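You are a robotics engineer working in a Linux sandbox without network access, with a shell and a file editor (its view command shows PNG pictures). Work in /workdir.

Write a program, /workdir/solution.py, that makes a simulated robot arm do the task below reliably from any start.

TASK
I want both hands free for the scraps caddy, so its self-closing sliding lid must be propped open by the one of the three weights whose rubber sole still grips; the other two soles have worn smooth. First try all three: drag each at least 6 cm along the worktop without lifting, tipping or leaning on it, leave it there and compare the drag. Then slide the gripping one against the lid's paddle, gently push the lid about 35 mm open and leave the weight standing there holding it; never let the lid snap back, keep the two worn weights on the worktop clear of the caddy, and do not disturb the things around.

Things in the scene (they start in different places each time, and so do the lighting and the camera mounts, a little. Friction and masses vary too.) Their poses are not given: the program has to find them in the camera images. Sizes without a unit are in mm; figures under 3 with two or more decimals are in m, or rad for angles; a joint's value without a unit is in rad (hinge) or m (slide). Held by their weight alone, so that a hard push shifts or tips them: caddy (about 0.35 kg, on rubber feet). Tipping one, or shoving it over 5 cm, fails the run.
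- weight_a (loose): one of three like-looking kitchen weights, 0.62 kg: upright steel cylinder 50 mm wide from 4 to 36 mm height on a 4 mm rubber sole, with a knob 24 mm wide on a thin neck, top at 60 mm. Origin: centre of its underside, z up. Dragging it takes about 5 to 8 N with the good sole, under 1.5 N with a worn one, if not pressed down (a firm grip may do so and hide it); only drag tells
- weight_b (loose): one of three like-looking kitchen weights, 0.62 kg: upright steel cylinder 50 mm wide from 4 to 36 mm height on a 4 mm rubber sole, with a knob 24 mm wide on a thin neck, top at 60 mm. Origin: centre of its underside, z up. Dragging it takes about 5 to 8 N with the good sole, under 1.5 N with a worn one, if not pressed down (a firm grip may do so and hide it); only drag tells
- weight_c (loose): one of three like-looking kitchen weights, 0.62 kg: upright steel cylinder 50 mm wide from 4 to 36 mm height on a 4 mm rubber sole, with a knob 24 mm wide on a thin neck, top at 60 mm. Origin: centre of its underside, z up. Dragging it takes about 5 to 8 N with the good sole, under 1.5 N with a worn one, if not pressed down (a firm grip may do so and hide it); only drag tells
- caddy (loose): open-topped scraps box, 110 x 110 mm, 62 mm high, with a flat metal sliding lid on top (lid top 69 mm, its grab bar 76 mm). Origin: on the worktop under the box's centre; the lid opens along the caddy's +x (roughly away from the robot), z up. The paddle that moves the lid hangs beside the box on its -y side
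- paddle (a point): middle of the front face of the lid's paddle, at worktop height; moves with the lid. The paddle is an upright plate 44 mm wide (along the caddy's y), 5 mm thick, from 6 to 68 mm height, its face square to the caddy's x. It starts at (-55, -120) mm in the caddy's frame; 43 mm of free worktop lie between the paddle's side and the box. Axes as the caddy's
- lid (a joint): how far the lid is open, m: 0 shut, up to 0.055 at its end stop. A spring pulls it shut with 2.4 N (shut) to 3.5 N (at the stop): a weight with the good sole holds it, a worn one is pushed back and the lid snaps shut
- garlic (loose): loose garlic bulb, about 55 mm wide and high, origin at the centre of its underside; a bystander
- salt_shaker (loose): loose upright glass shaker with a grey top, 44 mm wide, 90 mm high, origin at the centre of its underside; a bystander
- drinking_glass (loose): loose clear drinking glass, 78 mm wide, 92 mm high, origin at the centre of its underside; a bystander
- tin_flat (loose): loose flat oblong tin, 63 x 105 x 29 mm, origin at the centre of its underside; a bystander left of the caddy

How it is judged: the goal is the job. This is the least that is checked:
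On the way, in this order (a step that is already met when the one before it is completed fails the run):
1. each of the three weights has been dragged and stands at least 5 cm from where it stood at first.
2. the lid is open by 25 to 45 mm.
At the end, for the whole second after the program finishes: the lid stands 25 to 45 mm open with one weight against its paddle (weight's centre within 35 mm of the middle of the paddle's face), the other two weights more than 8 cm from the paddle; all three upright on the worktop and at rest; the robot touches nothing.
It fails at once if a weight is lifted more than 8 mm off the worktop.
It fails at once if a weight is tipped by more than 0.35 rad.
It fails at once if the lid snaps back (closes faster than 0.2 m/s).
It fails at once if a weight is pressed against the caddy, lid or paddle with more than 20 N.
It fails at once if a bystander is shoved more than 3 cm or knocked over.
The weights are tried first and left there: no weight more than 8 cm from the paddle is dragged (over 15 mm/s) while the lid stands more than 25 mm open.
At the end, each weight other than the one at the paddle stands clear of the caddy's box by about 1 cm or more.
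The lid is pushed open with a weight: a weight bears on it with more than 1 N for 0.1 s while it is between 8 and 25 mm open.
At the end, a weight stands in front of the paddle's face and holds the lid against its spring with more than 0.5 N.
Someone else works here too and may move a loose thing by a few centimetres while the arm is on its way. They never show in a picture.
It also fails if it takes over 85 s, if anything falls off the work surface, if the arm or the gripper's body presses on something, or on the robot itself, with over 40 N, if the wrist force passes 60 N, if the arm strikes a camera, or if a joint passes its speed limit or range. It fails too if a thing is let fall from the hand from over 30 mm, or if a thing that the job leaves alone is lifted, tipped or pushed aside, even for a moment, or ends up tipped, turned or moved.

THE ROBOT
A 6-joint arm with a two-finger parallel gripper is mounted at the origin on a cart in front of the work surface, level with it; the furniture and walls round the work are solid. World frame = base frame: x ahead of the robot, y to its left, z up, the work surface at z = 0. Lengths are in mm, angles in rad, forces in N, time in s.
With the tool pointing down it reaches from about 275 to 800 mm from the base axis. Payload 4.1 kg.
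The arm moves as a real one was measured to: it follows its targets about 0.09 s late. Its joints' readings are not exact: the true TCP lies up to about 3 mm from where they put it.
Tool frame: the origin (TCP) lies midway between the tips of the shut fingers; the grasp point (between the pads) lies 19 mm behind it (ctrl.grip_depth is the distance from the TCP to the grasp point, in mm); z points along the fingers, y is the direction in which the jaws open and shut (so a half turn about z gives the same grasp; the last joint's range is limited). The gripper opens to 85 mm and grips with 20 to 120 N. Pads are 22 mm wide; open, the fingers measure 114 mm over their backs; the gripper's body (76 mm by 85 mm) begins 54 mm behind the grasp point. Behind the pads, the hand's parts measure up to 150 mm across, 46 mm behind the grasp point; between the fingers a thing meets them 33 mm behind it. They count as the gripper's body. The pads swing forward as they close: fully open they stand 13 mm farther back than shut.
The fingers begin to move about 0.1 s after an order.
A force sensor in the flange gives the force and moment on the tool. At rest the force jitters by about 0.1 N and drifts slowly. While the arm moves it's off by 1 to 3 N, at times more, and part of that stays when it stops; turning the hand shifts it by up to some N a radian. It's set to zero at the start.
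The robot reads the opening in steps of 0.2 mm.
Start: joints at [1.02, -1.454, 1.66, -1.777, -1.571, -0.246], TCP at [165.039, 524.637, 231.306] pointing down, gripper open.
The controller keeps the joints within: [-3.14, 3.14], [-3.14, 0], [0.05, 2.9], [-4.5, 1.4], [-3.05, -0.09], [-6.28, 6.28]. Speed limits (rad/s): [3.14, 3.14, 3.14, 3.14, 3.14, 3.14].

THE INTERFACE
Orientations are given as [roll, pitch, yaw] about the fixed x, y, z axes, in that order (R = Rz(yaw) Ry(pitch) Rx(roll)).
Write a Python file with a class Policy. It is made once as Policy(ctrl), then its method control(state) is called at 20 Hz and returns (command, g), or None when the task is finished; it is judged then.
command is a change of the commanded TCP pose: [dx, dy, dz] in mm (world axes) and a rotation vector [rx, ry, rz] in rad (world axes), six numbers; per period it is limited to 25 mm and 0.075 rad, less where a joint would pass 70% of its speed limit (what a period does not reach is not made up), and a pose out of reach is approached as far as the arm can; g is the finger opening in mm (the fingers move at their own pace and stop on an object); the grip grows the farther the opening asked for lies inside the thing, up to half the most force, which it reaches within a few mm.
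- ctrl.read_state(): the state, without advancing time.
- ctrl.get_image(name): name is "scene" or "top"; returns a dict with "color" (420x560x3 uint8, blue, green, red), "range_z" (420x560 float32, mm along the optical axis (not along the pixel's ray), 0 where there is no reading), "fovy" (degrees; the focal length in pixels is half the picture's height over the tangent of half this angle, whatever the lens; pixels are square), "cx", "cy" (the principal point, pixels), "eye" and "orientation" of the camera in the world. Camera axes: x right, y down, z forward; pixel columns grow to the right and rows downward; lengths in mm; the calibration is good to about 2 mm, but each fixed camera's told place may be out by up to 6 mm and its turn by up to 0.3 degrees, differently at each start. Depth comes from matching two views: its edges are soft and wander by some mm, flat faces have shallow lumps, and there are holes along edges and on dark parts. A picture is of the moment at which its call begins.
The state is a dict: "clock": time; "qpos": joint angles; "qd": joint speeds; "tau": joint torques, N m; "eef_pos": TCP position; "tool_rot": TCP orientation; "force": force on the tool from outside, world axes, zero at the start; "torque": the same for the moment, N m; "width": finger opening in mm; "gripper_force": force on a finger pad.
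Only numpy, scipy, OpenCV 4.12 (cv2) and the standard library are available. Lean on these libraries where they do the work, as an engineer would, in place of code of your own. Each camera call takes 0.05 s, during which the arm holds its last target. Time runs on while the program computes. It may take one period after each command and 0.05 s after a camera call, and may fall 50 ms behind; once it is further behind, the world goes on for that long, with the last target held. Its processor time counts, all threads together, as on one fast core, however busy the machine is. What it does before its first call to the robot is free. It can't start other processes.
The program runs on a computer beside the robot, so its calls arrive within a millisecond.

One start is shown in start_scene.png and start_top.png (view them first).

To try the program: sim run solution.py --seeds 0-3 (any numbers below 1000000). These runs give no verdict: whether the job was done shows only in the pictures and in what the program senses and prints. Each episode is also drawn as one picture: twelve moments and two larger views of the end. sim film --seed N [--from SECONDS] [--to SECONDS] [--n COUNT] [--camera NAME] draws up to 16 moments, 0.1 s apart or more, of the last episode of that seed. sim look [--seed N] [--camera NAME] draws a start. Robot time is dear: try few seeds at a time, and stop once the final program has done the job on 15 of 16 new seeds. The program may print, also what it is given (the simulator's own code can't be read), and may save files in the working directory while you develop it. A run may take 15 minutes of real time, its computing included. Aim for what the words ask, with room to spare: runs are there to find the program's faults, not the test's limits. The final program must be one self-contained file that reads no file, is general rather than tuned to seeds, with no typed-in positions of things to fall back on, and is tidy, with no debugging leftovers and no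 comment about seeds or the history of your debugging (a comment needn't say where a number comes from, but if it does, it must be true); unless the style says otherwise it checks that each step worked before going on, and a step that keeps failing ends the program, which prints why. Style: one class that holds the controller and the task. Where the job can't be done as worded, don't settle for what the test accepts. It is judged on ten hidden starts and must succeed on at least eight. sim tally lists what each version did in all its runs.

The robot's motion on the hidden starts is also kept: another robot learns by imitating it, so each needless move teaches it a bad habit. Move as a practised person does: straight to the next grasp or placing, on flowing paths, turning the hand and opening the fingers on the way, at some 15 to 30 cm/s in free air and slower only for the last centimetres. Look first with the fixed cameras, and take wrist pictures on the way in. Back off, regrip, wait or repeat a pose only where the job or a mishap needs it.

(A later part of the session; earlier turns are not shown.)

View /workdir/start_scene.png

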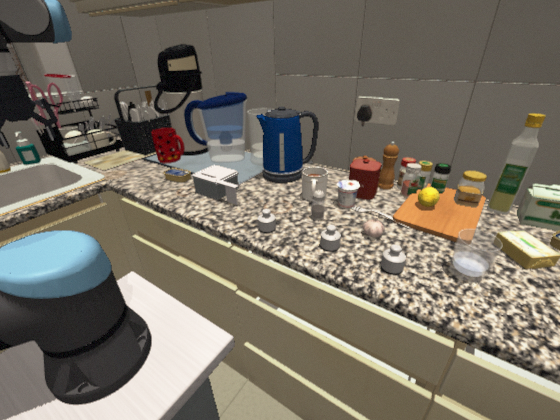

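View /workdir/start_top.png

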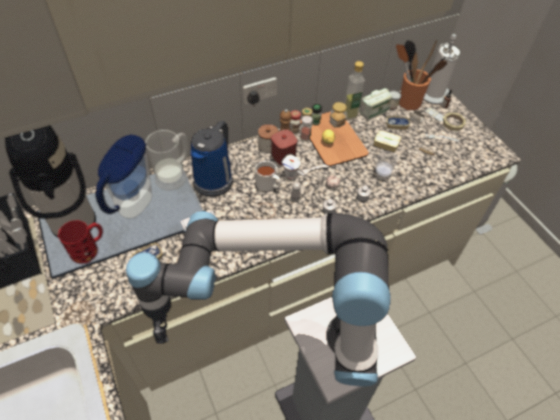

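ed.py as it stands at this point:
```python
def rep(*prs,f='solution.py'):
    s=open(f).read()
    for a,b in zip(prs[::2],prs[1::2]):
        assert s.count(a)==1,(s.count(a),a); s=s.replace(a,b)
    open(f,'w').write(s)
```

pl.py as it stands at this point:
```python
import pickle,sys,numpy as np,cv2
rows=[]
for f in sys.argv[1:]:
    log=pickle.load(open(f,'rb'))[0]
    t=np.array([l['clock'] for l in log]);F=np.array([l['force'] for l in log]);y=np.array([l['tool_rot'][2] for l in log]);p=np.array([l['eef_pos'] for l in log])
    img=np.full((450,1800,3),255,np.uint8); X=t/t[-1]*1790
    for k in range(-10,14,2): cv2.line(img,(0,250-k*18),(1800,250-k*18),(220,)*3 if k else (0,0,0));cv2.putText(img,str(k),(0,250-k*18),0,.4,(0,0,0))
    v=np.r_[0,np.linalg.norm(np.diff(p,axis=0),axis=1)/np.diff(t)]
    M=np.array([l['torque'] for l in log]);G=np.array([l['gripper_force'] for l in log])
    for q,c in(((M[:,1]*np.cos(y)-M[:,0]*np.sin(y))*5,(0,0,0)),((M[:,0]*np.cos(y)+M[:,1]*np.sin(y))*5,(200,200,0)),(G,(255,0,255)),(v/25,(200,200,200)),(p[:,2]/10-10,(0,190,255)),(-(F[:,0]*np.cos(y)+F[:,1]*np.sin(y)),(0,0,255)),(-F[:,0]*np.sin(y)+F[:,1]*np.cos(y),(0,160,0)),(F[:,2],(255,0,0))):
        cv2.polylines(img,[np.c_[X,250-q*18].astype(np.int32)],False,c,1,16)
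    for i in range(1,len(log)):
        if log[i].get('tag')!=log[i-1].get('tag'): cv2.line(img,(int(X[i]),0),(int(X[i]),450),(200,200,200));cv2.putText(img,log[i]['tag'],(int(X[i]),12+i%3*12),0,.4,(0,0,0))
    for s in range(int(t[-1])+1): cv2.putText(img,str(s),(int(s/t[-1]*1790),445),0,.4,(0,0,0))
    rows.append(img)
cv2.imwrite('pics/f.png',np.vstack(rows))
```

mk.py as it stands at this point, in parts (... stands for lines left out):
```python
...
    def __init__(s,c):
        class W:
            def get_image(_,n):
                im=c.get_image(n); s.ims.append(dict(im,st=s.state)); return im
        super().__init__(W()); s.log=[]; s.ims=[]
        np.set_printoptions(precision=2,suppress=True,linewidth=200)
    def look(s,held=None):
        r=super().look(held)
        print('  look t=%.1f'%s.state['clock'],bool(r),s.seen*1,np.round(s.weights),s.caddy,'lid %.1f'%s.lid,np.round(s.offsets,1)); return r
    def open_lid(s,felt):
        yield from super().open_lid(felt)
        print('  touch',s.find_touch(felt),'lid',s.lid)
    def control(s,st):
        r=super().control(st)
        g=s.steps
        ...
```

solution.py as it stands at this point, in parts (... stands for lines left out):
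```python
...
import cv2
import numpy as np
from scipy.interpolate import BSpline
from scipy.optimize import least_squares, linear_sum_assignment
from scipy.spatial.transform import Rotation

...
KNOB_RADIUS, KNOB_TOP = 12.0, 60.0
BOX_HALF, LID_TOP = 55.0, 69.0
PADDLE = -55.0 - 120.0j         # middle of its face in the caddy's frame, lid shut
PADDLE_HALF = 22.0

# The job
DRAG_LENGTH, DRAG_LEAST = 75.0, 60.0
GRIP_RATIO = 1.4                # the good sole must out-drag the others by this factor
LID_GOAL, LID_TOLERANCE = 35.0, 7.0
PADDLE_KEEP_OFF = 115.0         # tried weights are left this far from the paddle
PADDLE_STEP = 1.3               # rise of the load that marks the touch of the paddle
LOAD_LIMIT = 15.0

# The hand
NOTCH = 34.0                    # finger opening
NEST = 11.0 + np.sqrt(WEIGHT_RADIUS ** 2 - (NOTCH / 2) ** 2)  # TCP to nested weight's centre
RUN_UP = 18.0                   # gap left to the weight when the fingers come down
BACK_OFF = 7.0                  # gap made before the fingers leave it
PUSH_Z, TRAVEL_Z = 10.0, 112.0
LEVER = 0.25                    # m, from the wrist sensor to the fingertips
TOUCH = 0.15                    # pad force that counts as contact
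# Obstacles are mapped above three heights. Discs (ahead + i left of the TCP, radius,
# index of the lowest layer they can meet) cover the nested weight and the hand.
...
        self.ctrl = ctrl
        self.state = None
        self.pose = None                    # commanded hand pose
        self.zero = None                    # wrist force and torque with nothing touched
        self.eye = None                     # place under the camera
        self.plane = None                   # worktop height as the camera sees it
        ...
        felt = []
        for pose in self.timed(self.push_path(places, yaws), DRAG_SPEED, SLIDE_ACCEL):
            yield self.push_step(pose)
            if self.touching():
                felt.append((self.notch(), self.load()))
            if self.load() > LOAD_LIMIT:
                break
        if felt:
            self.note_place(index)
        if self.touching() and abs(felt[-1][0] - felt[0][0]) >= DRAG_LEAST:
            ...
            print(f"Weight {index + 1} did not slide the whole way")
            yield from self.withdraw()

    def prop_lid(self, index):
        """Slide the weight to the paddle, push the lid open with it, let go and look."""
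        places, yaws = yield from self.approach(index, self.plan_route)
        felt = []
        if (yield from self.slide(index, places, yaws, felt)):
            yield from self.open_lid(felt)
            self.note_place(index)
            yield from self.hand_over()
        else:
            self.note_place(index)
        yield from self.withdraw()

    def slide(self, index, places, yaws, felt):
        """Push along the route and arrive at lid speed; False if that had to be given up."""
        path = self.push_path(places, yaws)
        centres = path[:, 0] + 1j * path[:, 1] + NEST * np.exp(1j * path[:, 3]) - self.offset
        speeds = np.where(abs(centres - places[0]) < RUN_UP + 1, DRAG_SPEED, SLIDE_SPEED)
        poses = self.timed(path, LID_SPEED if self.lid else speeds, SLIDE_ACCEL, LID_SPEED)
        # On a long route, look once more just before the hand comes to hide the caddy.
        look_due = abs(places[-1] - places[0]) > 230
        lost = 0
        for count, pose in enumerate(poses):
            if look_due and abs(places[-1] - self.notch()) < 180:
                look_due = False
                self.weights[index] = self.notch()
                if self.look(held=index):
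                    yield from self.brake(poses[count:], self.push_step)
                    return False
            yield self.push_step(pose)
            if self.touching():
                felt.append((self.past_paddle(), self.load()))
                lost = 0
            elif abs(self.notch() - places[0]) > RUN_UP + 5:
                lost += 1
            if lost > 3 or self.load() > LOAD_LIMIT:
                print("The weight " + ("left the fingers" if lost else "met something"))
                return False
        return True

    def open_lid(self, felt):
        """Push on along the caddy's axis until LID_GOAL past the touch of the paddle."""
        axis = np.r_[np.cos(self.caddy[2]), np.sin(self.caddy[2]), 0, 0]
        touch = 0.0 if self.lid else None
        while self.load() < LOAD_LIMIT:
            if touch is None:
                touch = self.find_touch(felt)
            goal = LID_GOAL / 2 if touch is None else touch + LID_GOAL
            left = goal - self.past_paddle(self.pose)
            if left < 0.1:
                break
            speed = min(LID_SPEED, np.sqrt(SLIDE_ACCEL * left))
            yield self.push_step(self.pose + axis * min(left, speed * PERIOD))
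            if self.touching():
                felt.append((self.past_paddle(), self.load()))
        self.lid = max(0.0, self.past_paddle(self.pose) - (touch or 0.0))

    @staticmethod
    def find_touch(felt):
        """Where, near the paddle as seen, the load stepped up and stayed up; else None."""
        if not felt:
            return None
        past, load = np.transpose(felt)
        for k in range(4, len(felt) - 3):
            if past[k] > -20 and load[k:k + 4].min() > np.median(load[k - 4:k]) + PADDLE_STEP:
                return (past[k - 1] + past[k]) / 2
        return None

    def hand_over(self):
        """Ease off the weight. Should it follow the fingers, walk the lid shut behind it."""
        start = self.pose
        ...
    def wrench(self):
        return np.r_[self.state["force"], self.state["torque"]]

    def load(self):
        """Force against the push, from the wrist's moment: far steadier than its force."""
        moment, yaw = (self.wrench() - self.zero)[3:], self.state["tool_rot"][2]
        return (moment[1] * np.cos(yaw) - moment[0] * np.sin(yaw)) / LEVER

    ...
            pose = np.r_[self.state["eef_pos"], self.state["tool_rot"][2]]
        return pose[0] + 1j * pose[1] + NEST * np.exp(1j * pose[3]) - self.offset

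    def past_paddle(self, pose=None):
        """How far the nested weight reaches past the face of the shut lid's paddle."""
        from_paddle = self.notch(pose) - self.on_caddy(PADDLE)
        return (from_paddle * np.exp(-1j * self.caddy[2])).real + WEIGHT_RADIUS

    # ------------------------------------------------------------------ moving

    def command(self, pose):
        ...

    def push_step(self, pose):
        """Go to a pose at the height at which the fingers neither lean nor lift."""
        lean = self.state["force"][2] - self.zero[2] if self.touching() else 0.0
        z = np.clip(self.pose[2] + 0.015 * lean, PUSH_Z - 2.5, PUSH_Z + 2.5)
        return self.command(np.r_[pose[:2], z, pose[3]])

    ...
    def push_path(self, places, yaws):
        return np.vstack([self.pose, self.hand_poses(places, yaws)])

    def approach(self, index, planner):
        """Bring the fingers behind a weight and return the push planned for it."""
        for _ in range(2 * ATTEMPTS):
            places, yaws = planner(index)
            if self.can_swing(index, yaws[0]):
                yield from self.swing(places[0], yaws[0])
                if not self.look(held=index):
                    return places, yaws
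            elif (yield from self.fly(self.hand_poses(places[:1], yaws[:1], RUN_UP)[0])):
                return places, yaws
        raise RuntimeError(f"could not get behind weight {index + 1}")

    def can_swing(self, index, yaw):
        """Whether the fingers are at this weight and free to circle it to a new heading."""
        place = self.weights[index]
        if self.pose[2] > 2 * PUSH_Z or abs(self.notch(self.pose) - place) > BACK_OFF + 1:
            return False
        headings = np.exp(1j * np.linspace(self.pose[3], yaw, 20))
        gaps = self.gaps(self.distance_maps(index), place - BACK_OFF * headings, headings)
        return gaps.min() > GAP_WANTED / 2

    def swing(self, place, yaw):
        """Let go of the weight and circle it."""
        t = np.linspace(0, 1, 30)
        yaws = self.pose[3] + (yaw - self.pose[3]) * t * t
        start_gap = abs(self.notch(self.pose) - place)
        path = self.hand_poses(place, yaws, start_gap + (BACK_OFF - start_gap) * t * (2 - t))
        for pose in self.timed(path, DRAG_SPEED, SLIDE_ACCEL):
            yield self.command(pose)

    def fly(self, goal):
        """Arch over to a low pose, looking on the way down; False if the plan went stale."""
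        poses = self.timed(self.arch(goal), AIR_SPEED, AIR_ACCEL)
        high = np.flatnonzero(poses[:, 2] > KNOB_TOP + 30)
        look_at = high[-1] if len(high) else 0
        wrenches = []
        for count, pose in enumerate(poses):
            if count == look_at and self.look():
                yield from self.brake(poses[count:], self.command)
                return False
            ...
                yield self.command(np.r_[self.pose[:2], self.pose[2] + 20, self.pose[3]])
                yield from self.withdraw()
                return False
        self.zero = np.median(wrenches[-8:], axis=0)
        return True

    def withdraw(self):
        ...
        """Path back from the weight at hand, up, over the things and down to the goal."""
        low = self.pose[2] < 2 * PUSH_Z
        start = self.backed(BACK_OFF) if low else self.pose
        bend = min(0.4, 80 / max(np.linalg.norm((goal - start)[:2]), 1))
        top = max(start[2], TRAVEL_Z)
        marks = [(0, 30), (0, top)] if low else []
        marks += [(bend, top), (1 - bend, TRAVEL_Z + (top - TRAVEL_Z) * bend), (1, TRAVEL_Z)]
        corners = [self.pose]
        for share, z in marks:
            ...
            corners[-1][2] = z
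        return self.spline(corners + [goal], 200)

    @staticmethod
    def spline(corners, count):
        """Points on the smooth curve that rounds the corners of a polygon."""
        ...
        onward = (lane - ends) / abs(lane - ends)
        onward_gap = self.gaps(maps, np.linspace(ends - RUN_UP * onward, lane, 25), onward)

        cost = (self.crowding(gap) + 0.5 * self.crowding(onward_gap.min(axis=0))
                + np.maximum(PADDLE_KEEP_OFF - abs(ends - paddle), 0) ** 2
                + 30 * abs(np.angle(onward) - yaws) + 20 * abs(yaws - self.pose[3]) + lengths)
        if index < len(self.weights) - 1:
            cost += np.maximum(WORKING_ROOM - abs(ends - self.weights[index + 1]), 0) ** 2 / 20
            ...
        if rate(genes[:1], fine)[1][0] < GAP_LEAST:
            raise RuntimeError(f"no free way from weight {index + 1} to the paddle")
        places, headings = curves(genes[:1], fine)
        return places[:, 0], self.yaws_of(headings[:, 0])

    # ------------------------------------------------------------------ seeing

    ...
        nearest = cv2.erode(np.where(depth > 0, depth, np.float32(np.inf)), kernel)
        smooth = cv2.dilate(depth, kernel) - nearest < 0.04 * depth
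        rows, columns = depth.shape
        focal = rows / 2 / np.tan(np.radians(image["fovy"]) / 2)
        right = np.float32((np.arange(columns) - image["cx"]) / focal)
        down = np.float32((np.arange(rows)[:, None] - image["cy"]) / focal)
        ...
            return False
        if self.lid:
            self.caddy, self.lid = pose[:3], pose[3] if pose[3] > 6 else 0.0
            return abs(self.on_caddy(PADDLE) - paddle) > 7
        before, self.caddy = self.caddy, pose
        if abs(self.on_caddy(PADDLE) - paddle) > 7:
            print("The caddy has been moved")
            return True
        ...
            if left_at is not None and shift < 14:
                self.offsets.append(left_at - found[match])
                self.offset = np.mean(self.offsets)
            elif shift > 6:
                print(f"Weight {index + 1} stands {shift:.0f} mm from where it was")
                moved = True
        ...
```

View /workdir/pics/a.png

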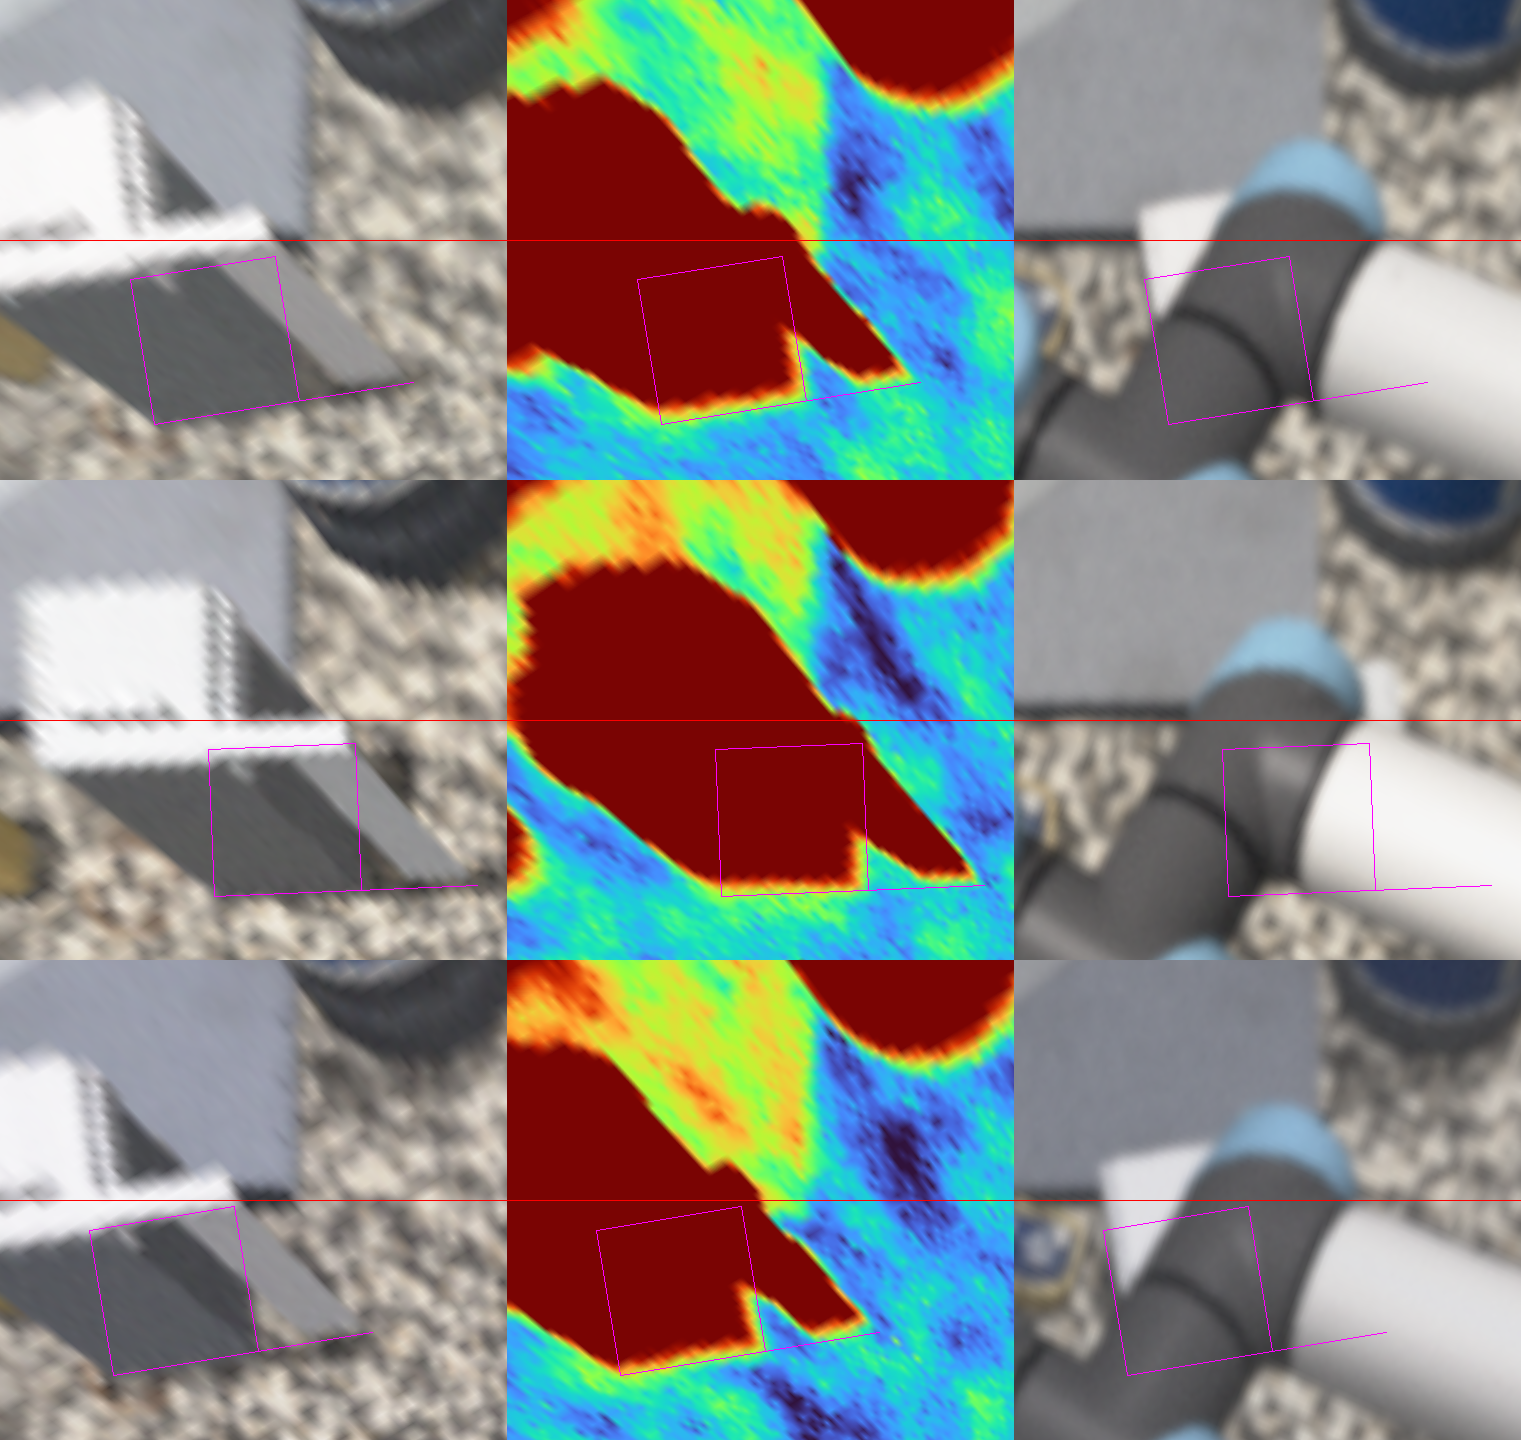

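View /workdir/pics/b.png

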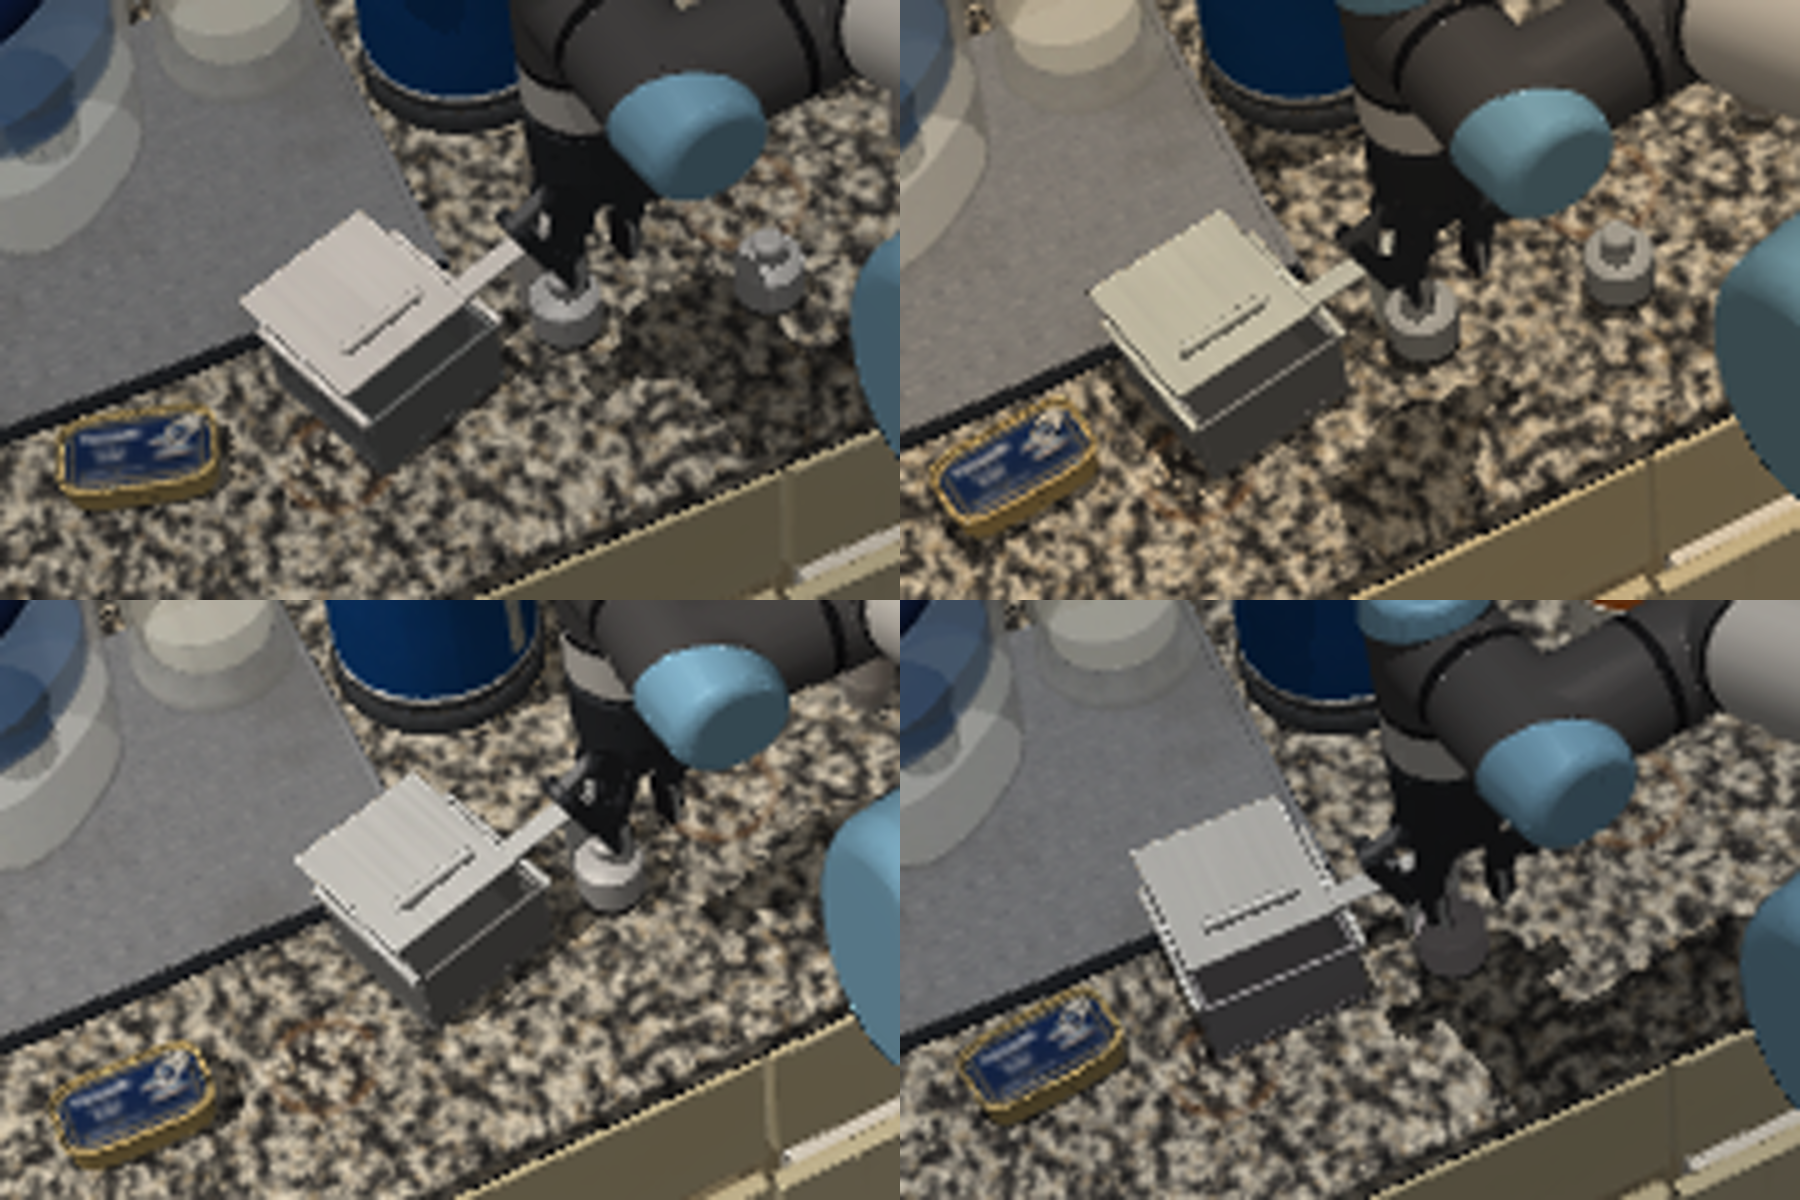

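```bash
cd /workdir; python3 - <<'E'
from ed import rep
s=open('solution.py').read()
def seg(a,b): return s[s.index(a):s.index(b)]
rep(seg('    def prop_lid','    def hand_over'),'''    def prop_lid(self, index):
        """Slide the weight to the paddle, push the lid open with it, let go and look."""
        places, yaws = yield from self.approach(index, self.plan_route)
        if (yield from self.slide(index, places, yaws)):
            yield from self.open_lid()
            self.note_place(index)
            yield from self.hand_over()
        else:
            self.note_place(index)
        yield from self.withdraw()

    def slide(self, index, places, yaws):
        """Push along the route and arrive at lid speed; False if that had to be given up."""
        path = self.push_path(places, yaws)
        speeds = np.r_[DRAG_SPEED, DRAG_SPEED, np.full(len(places) - 1, SLIDE_SPEED)]
        poses = self.timed(path, LID_SPEED if self.lid else speeds, SLIDE_ACCEL, LID_SPEED)
        # On a long route, look once more just before the hand comes to hide the caddy.
        look_due = abs(places[-1] - places[0]) > 230
        lost = 0
        for count, pose in enumerate(poses):
            if look_due and abs(places[-1] - self.notch()) < 180:
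                look_due = False
                self.weights[index] = self.notch()
                here = np.argmin(abs(places - self.notch()))
                if not self.plan_holds(index, places[here:], yaws[here:], held=index):
                    yield from self.brake(poses[count:], self.push_step)
                    return False
            yield self.push_step(pose)
            under_way = abs(self.notch() - places[0]) > RUN_UP + 5
            lost = lost + 1 if under_way and not self.touching() else 0
            if lost > 3 or (under_way and self.load() > LOAD_LIMIT):
                print("The weight " + ("left the fingers" if lost else "met something"))
                return False
        return True

    def open_lid(self):
        """Push the paddle until the top camera shows the lid open by LID_GOAL.

        The caddy is light enough to swivel about its front left foot until something
        backs it. The paddle's travel is therefore split into lid travel and swivel, and
        the hand steers with the swivel to keep pushing square.
        """
        first_edge, first_lid, first_yaw = self.lid_edge(), self.lid, self.caddy[2]
        face = self.on_caddy(PADDLE + first_lid)
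        paddle_arm, strip_arm = PIVOT.imag - PADDLE.imag, PIVOT.imag - np.mean(LID_STRIP)

        def travel(place):
            return ((place - face) * np.exp(-1j * first_yaw)).real + WEIGHT_RADIUS

        place, yaw = self.notch(self.pose), self.pose[3]
        swivel, next_look = 0.0, LOOK_EVERY
        while self.load() < LOAD_LIMIT and swivel < SWIVEL_LIMIT:
            pushed = travel(self.notch())
            if pushed > next_look:
                next_look = pushed + LOOK_EVERY
                slid = self.lid_edge() - first_edge
                swivel = max(0.0, (pushed - slid) / (paddle_arm - strip_arm))
            left = LID_GOAL - first_lid + swivel * paddle_arm - travel(place)
            if left < 0.2:
                break
            yaw += np.clip(first_yaw + swivel - yaw, -0.01, 0.01)
            place += min(LID_SPEED, np.sqrt(SLIDE_ACCEL * left)) * PERIOD * np.exp(1j * yaw)
            yield self.push_step(self.hand_poses(place, np.array([yaw]))[0])
        self.lid = max(0.1, first_lid + travel(place) - swivel * paddle_arm)
        centre = self.on_caddy(PIVOT * (1 - np.exp(1j * swivel)))
        self.caddy = np.r_[centre.real, centre.imag, first_yaw + swivel]

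''',
seg('    def past_paddle','    # ------------------------------------------------------------------ moving'),'',
seg('    def approach','    def can_swing'),'''    def approach(self, index, planner):
        """Bring the fingers behind a weight and return the push planned for it."""
        for _ in range(2 * ATTEMPTS):
            places, yaws = planner(index)
            if self.can_swing(index, yaws[0]):
                yield from self.swing(places[0], yaws[0])
                arrived = self.plan_holds(index, places, yaws, held=index)
            else:
                arrived = yield from self.fly(index, places, yaws)
            if arrived:
                self.untouched = [self.wrench()]
                return places, yaws
        raise RuntimeError(f"could not get behind weight {index + 1}")

    def plan_holds(self, index, places, yaws, held=None):
        """Look, and say whether a planned push still fits what is there."""
        paddle = self.on_caddy(PADDLE)
        if not self.look(held):
            return True
        if abs(self.weights[index] - places[0]) > MOVED:
            return False
        if abs(self.on_caddy(PADDLE) - paddle) > MOVED and abs(places[-1] - paddle) < 150:
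            return False
        headings = np.exp(1j * np.r_[yaws[0], yaws])
        sweep = np.r_[places[0] - RUN_UP * headings[0], places]
        return self.gaps(self.distance_maps(index), sweep, headings).min() > 2 * GAP_LEAST

''',
'''    def fly(self, goal):
        """Arch over to a low pose, looking on the way down; False if the plan went stale."""
''','''    def fly(self, index, places, yaws):
        """Arch over to the start of a push, looking on the way down; False if given up."""
        goal = self.hand_poses(places[:1], yaws[:1], RUN_UP)[0]
''',
'if count == look_at and self.look():','if count == look_at and not self.plan_holds(index, places, yaws):',
'''        self.zero = np.median(wrenches[-8:], axis=0)
''','',
'''        lean = self.state["force"][2] - self.zero[2] if self.touching() else 0.0
        z = np.clip(self.pose[2] + 0.015 * lean,''','''        if self.touching():
            lean = self.contact_wrench()[2]
        else:
            lean, self.untouched = 0.0, self.untouched[-4:] + [self.wrench()]
        z = np.clip(self.pose[2] + GIVE * lean,''',
'''    def load(self):''','''    def contact_wrench(self):
        return self.wrench() - np.median(self.untouched, axis=0)

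    def load(self):''',
'(self.wrench() - self.zero)[3:]','self.contact_wrench()[3:]',
'self.zero = None                    # wrist force and torque with nothing touched','self.untouched = []                 # last wrist readings before the fingers touched',
'''        bend = min(0.4, 80 / max(np.linalg.norm((goal - start)[:2]), 1))
        top = max(start[2], TRAVEL_Z)
''','''        span = np.linalg.norm((goal - start)[:2])
        bend = min(0.4, 80 / max(span, 1))
        over = TRAVEL_Z if low or span > 50 else min(start[2], TRAVEL_Z)
        top = max(start[2], over)
''',
'(1 - bend, TRAVEL_Z + (top - TRAVEL_Z) * bend), (1, TRAVEL_Z)]','(1 - bend, over + (top - over) * bend), (1, over)]',
'''PADDLE_KEEP_OFF = 115.0         # tried weights are left this far from the paddle
PADDLE_STEP = 1.3               # rise of the load that marks the touch of the paddle
''','''PADDLE_KEEP_OFF = 102.0         # tried weights are left this far from the paddle's track
LID_STRIP = (0.0, 36.0)         # span of the caddy's y over which the lid's edge is watched
LOOK_EVERY = 8.0                # of paddle travel
SWIVEL_LIMIT = 0.45
MOVED = 7.0                     # a thing seen this far from its place has been moved
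''',
'PADDLE_HALF = 22.0\n','PADDLE_HALF = 22.0\nPIVOT = -45.0 + 50.0j           # the caddy\'s front left foot\n',
'NEST = 11.0 + np.sqrt(WEIGHT_RADIUS ** 2 - (NOTCH / 2) ** 2)  # TCP to nested weight\'s centre','NEST = 27.5                     # from the TCP to the centre of a weight in the notch',
'TOUCH = 0.15 ','GIVE = 0.025                    # rise per period and newton of leaning\nTOUCH = 0.15 ',
'''                + np.maximum(PADDLE_KEEP_OFF - abs(ends - paddle), 0) ** 2
''','''                + self.crowding(from_track - PADDLE_KEEP_OFF + GAP_WANTED)
''',
'''        cost = (self.crowding(gap) +''','''        track = self.on_caddy(PADDLE + np.linspace(0, 2 * LID_GOAL, 5))
        from_track = abs(ends - track[:, None]).min(axis=0)
        cost = (self.crowding(gap) +''',
'''        return places[:, 0], self.yaws_of(headings[:, 0])
''','''        places, yaws = places[:, 0], self.yaws_of(headings[:, 0])
        # A pushed weight bears on the front of its sole, so the hand takes the last bend early.
        along = np.r_[0, np.cumsum(abs(np.diff(places)))]
        lead = np.interp(along, [max(along[-1] - 90, 0), max(along[-1] - 40, 1)], [0, 10])
        return places, np.interp(along + lead, along, yaws)
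''',
'''    @staticmethod
    def flat(points):''','''    def lid_edge(self):
        """The caddy's x at which the top camera sees the dark box give way to the bright lid."""
        image = self.ctrl.get_image("top")
        xs = np.arange(-30.0, 75.0) - BOX_HALF
        places = self.on_caddy(xs + 1j * np.linspace(*LID_STRIP, 12)[:, None]) + self.offset
        points = np.dstack([places.real, places.imag, np.full(places.shape, LID_TOP)])
        rays = (points - image["eye"]) @ Rotation.from_euler("xyz", image["orientation"]).as_matrix()
        pixels = rays[..., :2] / rays[..., 2:] * self.focal(image) + [image["cx"], image["cy"]]
        grey = np.float32(cv2.cvtColor(image["color"], cv2.COLOR_BGR2GRAY))
        profile = cv2.remap(grey, np.float32(pixels), None, cv2.INTER_LINEAR).mean(axis=0)
        slope = gaussian_filter1d(profile, 3, order=1, mode="nearest")
        steep = np.maximum(slope - 0.7 * slope.max(), 0) * (abs(xs - xs[slope.argmax()]) < 10)
        return np.average(xs, weights=steep + 1e-9)

    @staticmethod
    def focal(image):
        return len(image["color"]) / 2 / np.tan(np.radians(image["fovy"]) / 2)

    @staticmethod
    def flat(points):''',
'''focal = rows / 2 / np.tan(np.radians(image["fovy"]) / 2)''','focal = self.focal(image)',
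'from scipy.optimize','from scipy.ndimage import gaussian_filter1d\nfrom scipy.optimize',
'return abs(self.on_caddy(PADDLE) - paddle) > 7','return False',
'if abs(self.on_caddy(PADDLE) - paddle) > 7:','if abs(self.on_caddy(PADDLE) - paddle) > MOVED:',
'elif shift > 6:','elif shift > MOVED:',
)
rep('''    def open_lid(s,felt):
        yield from super().open_lid(felt)
        print('  touch',s.find_touch(felt),'lid',s.lid)
''','''    def open_lid(s):
        s.e=[]
        yield from super().open_lid()
        print('  edges',' '.join(s.e),'lid %.1f'%s.lid,s.caddy)
    def lid_edge(s):
        e=super().lid_edge(); s.e.append('%.0f:%.1f'%(((s.notch()-s.on_caddy(PADDLE))*np.exp(-1j*s.caddy[2])).real+25,e+55)); return e
''',"s.ims.append(dict(im,st=s.state))","s.ims.append(dict(im,st=s.state,name=n,caddy=s.caddy,offset=s.offset))",f='mk.py')
E
python3 off.py; python3 mk.py; mkdir -p old; mv data/r_* old; sim run dbg.py --seeds 0,2,3,4; python3 pl.py data/r_*
```

View /workdir/pics/f.png

```text
0 0.068 0.044 0.062 [np.False_, np.False_] [ True  True  True] [544.87 318.97   0.16] 928 [46.15 12.59 16.41 19.58 12.97 13.  ] [ 75. 267. 207.]
1 0.057 0.042 0.063 [np.False_, np.False_] [ True  True  True] [559.86 325.45   0.  ] 807 [52.12 26.8  31.57 20.   14.18 13.  ] [87. 45. 96.]
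2 0.057 0.040 0.045 [np.False_, np.False_] [ True  True  True] [553.38 324.86   0.14] 939 [43.39  7.79 28.55 19.18 11.36 12.18] [ 84.  99. 111.]
3 0.054 0.037 0.052 [np.False_, np.False_] [ True  True  True] [551.71 304.67   0.09] 984 [25.67 13.36 42.89 20.   10.58  5.39] [ 45. 105. 114.]
4 0.055 0.037 0.049 [np.False_, np.False_] [ True  True  True] [545.13 266.34   0.04] 996 [34.13 13.   14.68 18.79 10.18  9.79] [261. 264. 156.]
5 0.046 0.038 0.053 [np.False_, np.False_] [ True  True  True] [546.6  346.22   0.15] 915 [40.36 31.35 36.49 19.18 12.18 12.58] [57. 48. 99.]
6 0.042 0.028 0.039 [np.False_, np.False_] [ True  True  True] [551.39 349.85   0.16] 941 [26.59 53.34 17.34 19.18 13.39 13.  ] [102.  87. 102.]
7 0.039 0.032 0.065 [np.False_, np.False_] [ True  True  True] [559.58 302.55   0.  ] 850 [43.35 26.98 22.56 18.   12.18 10.58] [ 21.  99. 108.]
8 0.044 0.036 0.042 [np.False_, np.False_] [ True  True  True] [556.7  332.74  -0.02] 822 [27.95 13.76 43.47 18.    9.36  8.58] [ 45. 105. 102.]
9 0.041 0.030 0.044 [np.False_, np.False_] [ True  True  True] [553.46 318.38   0.12] 1014 [54.51 38.14 35.29 19.97 13.    9.79] [75. 84. 96.]
seed 0: ran (25.0 s)
  peaks (forces smoothed over 0.04 s; joint_speed as a share of its limit): {'wrist_N': 8.68, 'joint_speed': 0.47}
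  printed:
      look t=2.6 False [1 1 1] [481. -12.j 502.-182.j 487.-371.j] [544.9  318.5    0.16] lid 0.0 []
    Weight 1 drags with 2.1 N
      look t=7.5 False [1 1 1] [497. +56.j 503.-183.j 487.-371.j] [544.9  318.4    0.16] lid 0.0 [3.1+4.7j]
    Weight 2 drags with 5.1 N
      look t=10.9 False [1 1 1] [498. +56.j 496.-256.j 488.-371.j] [545.   318.24   0.15] lid 0.0 [3.1+4.7j 5.2+3.4j]
    Weight 3 drags with 2.1 N
      look t=14.8 False [1 1 1] [497. +55.j 496.-256.j 418.-403.j] [545.15 318.3    0.15] lid 0.0 [3.1+4.7j 5.2+3.4j 6.4+2.4j]
      look t=17.9 False [0 0 1] [497. +55.j 429. +11.j 418.-404.j] [545.27 318.52   0.15] lid 0.0 [3.1+4.7j 5.2+3.4j 6.4+2.4j]
      edges -18:-4.9 9:-2.8 18:-0.3 26:9.5 35:17.7 44:26.3 lid 34.9 [549.08 323.64   0.25]
      look t=23.6 False [1 1 1] [496. +56.j 537.+193.j 418.-404.j] [549.13 322.61   0.25] lid 35.9 [3.1+4.7j 5.2+3.4j 6.4+2.4j 2.1+8.7j]
    Done: weight 2 holds the lid 36 mm open
    data/r_85.9.pkl
seed 2: ran (23.8 s)
  peaks (forces smoothed over 0.04 s; joint_speed as a share of its limit): {'wrist_N': 8.68, 'joint_speed': 0.58}; upsets: ['weight_a was moved 19 mm at 6.9 s']
  printed:
      look t=2.8 False [1 1 1] [504. -16.j 508.-188.j 490.-360.j] [545.02 266.28   0.04] lid 0.0 []
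    Weight 1 drags with 4.6 N
      look t=5.9 False [1 1 1] [494. -88.j 508.-189.j 490.-360.j] [544.98 266.06   0.04] lid 0.0 [2.7-2.9j]
    Weight 2 drags with 2.1 N
    Weight 3 stands 20 mm from where it was
      look t=9.9 True [1 1 1] [494. -88.j 504.-262.j 507.-369.j] [545.04 266.17   0.04] lid 0.0 [2.7-2.9j 2.7-3.9j]
      look t=10.4 False [1 1 1] [495. -89.j 503.-262.j 507.-369.j] [545.09 266.36   0.04] lid 0.0 [2.7-2.9j 2.7-3.9j]
    Weight 3 drags with 1.9 N
      look t=14.2 False [1 1 1] [494. -88.j 504.-262.j 421.-324.j] [545.03 266.4    0.04] lid 0.0 [2.7-2.9j 2.7-3.9j 4.8-5.7j]
      look t=15.7 False [0 1 1] [474. -32.j 504.-262.j 421.-325.j] [545.08 266.46   0.04] lid 0.0 [2.7-2.9j 2.7-3.9j 4.8-5.7j]
      edges -18:2.7 9:4.8 18:6.7 27:8.5 36:11.3 44:21.5 53:29.9 62:38.6 lid 34.9 [553.29 276.17   0.23]
      look t=22.4 False [1 1 1] [538.+152.j 504.-261.j 421.-324.j] [555.04 273.3    0.24] lid 33.2 [2.7-2.9j 2.7-3.9j 4.8-5.7j 1.8-3.3j]
    Done: weight 1 holds the lid 33 mm open
    data/r_90.6.pkl
seed 3: ran (21.9 s)
  peaks (forces smoothed over 0.04 s; joint_speed as a share of its limit): {'wrist_N': 8.67, 'joint_speed': 0.5}; upsets: ['weight_a was moved 25 mm at 2.2 s']
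  printed:
    Weight 2 stands 25 mm from where it was
      look t=2.8 True [1 1 1] [498. -32.j 433.-169.j 446.-367.j] [559.74 325.52   0.  ] lid 0.0 []
    Weight 1 drags with 4.7 N
      look t=6.2 False [1 1 1] [498. +43.j 434.-170.j 446.-366.j] [559.81 325.83   0.  ] lid 0.0 [2.7-0.8j]
    Weight 2 drags with 2.3 N
      look t=9.9 False [1 1 1] [498. +43.j 497.-127.j 447.-367.j] [559.77 325.64   0.  ] lid 0.0 [2.7-0.8j 1.6-2.2j]
    Weight 3 drags with 2.0 N
      look t=13.8 False [1 1 1] [499. +44.j 498.-128.j 438.-290.j] [559.83 325.75   0.  ] lid 0.0 [2.7-0.8j 1.6-2.2j 2.3-2.8j]
      edges -18:-2.4 8:6.6 17:14.8 26:23.1 lid 35.0 [560.11 326.     0.01]
      look t=20.6 False [1 1 1] [516.+202.j 498.-127.j 439.-290.j] [560.97 325.69   0.  ] lid 32.0 [2.7-0.8j 1.6-2.2j 2.3-2.8j 2.5+1.8j]
    Done: weight 1 holds the lid 32 mm open
    data/r_81.0.pkl
seed 4: ran (21.45 s)
  peaks (forces smoothed over 0.04 s; joint_speed as a share of its limit): {'wrist_N': 8.05, 'joint_speed': 0.53}
  printed:
      look t=2.5 False [1 1 1] [443. -15.j 501.-185.j 509.-347.j] [551.7  305.13   0.09] lid 0.0 []
    Weight 1 drags with 5.1 N
      look t=6.0 False [1 1 1] [493. +37.j 501.-185.j 508.-347.j] [551.68 305.11   0.09] lid 0.0 [3.6+0.5j]
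    Weight 2 drags with 1.9 N
      look t=9.6 False [1 1 1] [492. +38.j 481.-110.j 508.-347.j] [551.56 305.24   0.09] lid 0.0 [3.6+0.5j 4.4-2.2j]
    Weight 3 drags with 2.0 N
      look t=13.4 False [1 1 1] [493. +36.j 481.-110.j 477.-278.j] [551.41 305.15   0.09] lid 0.0 [3.6+0.5j 4.4-2.2j 4.6-1.4j]
      edges -18:-16.1 8:-12.6 17:-1.8 26:6.3 35:15.2 lid 35.2 [552.61 306.49   0.12]
      look t=20.1 False [1 1 1] [522.+180.j 481.-110.j 477.-278.j] [552.69 306.47   0.09] lid 36.2 [3.6+0.5j 4.4-2.2j 4.6-1.4j 4.5+2.4j]
    Done: weight 1 holds the lid 36 mm open
    data/r_74.5.pkl
seed 0 drawn, picture: /workdir/pics/film_20_0.png
seed 2 drawn, picture: /workdir/pics/film_20_2.png
seed 3 drawn, picture: /workdir/pics/film_20_3.png
seed 4 drawn, picture: /workdir/pics/film_20_4.png
4 run
```

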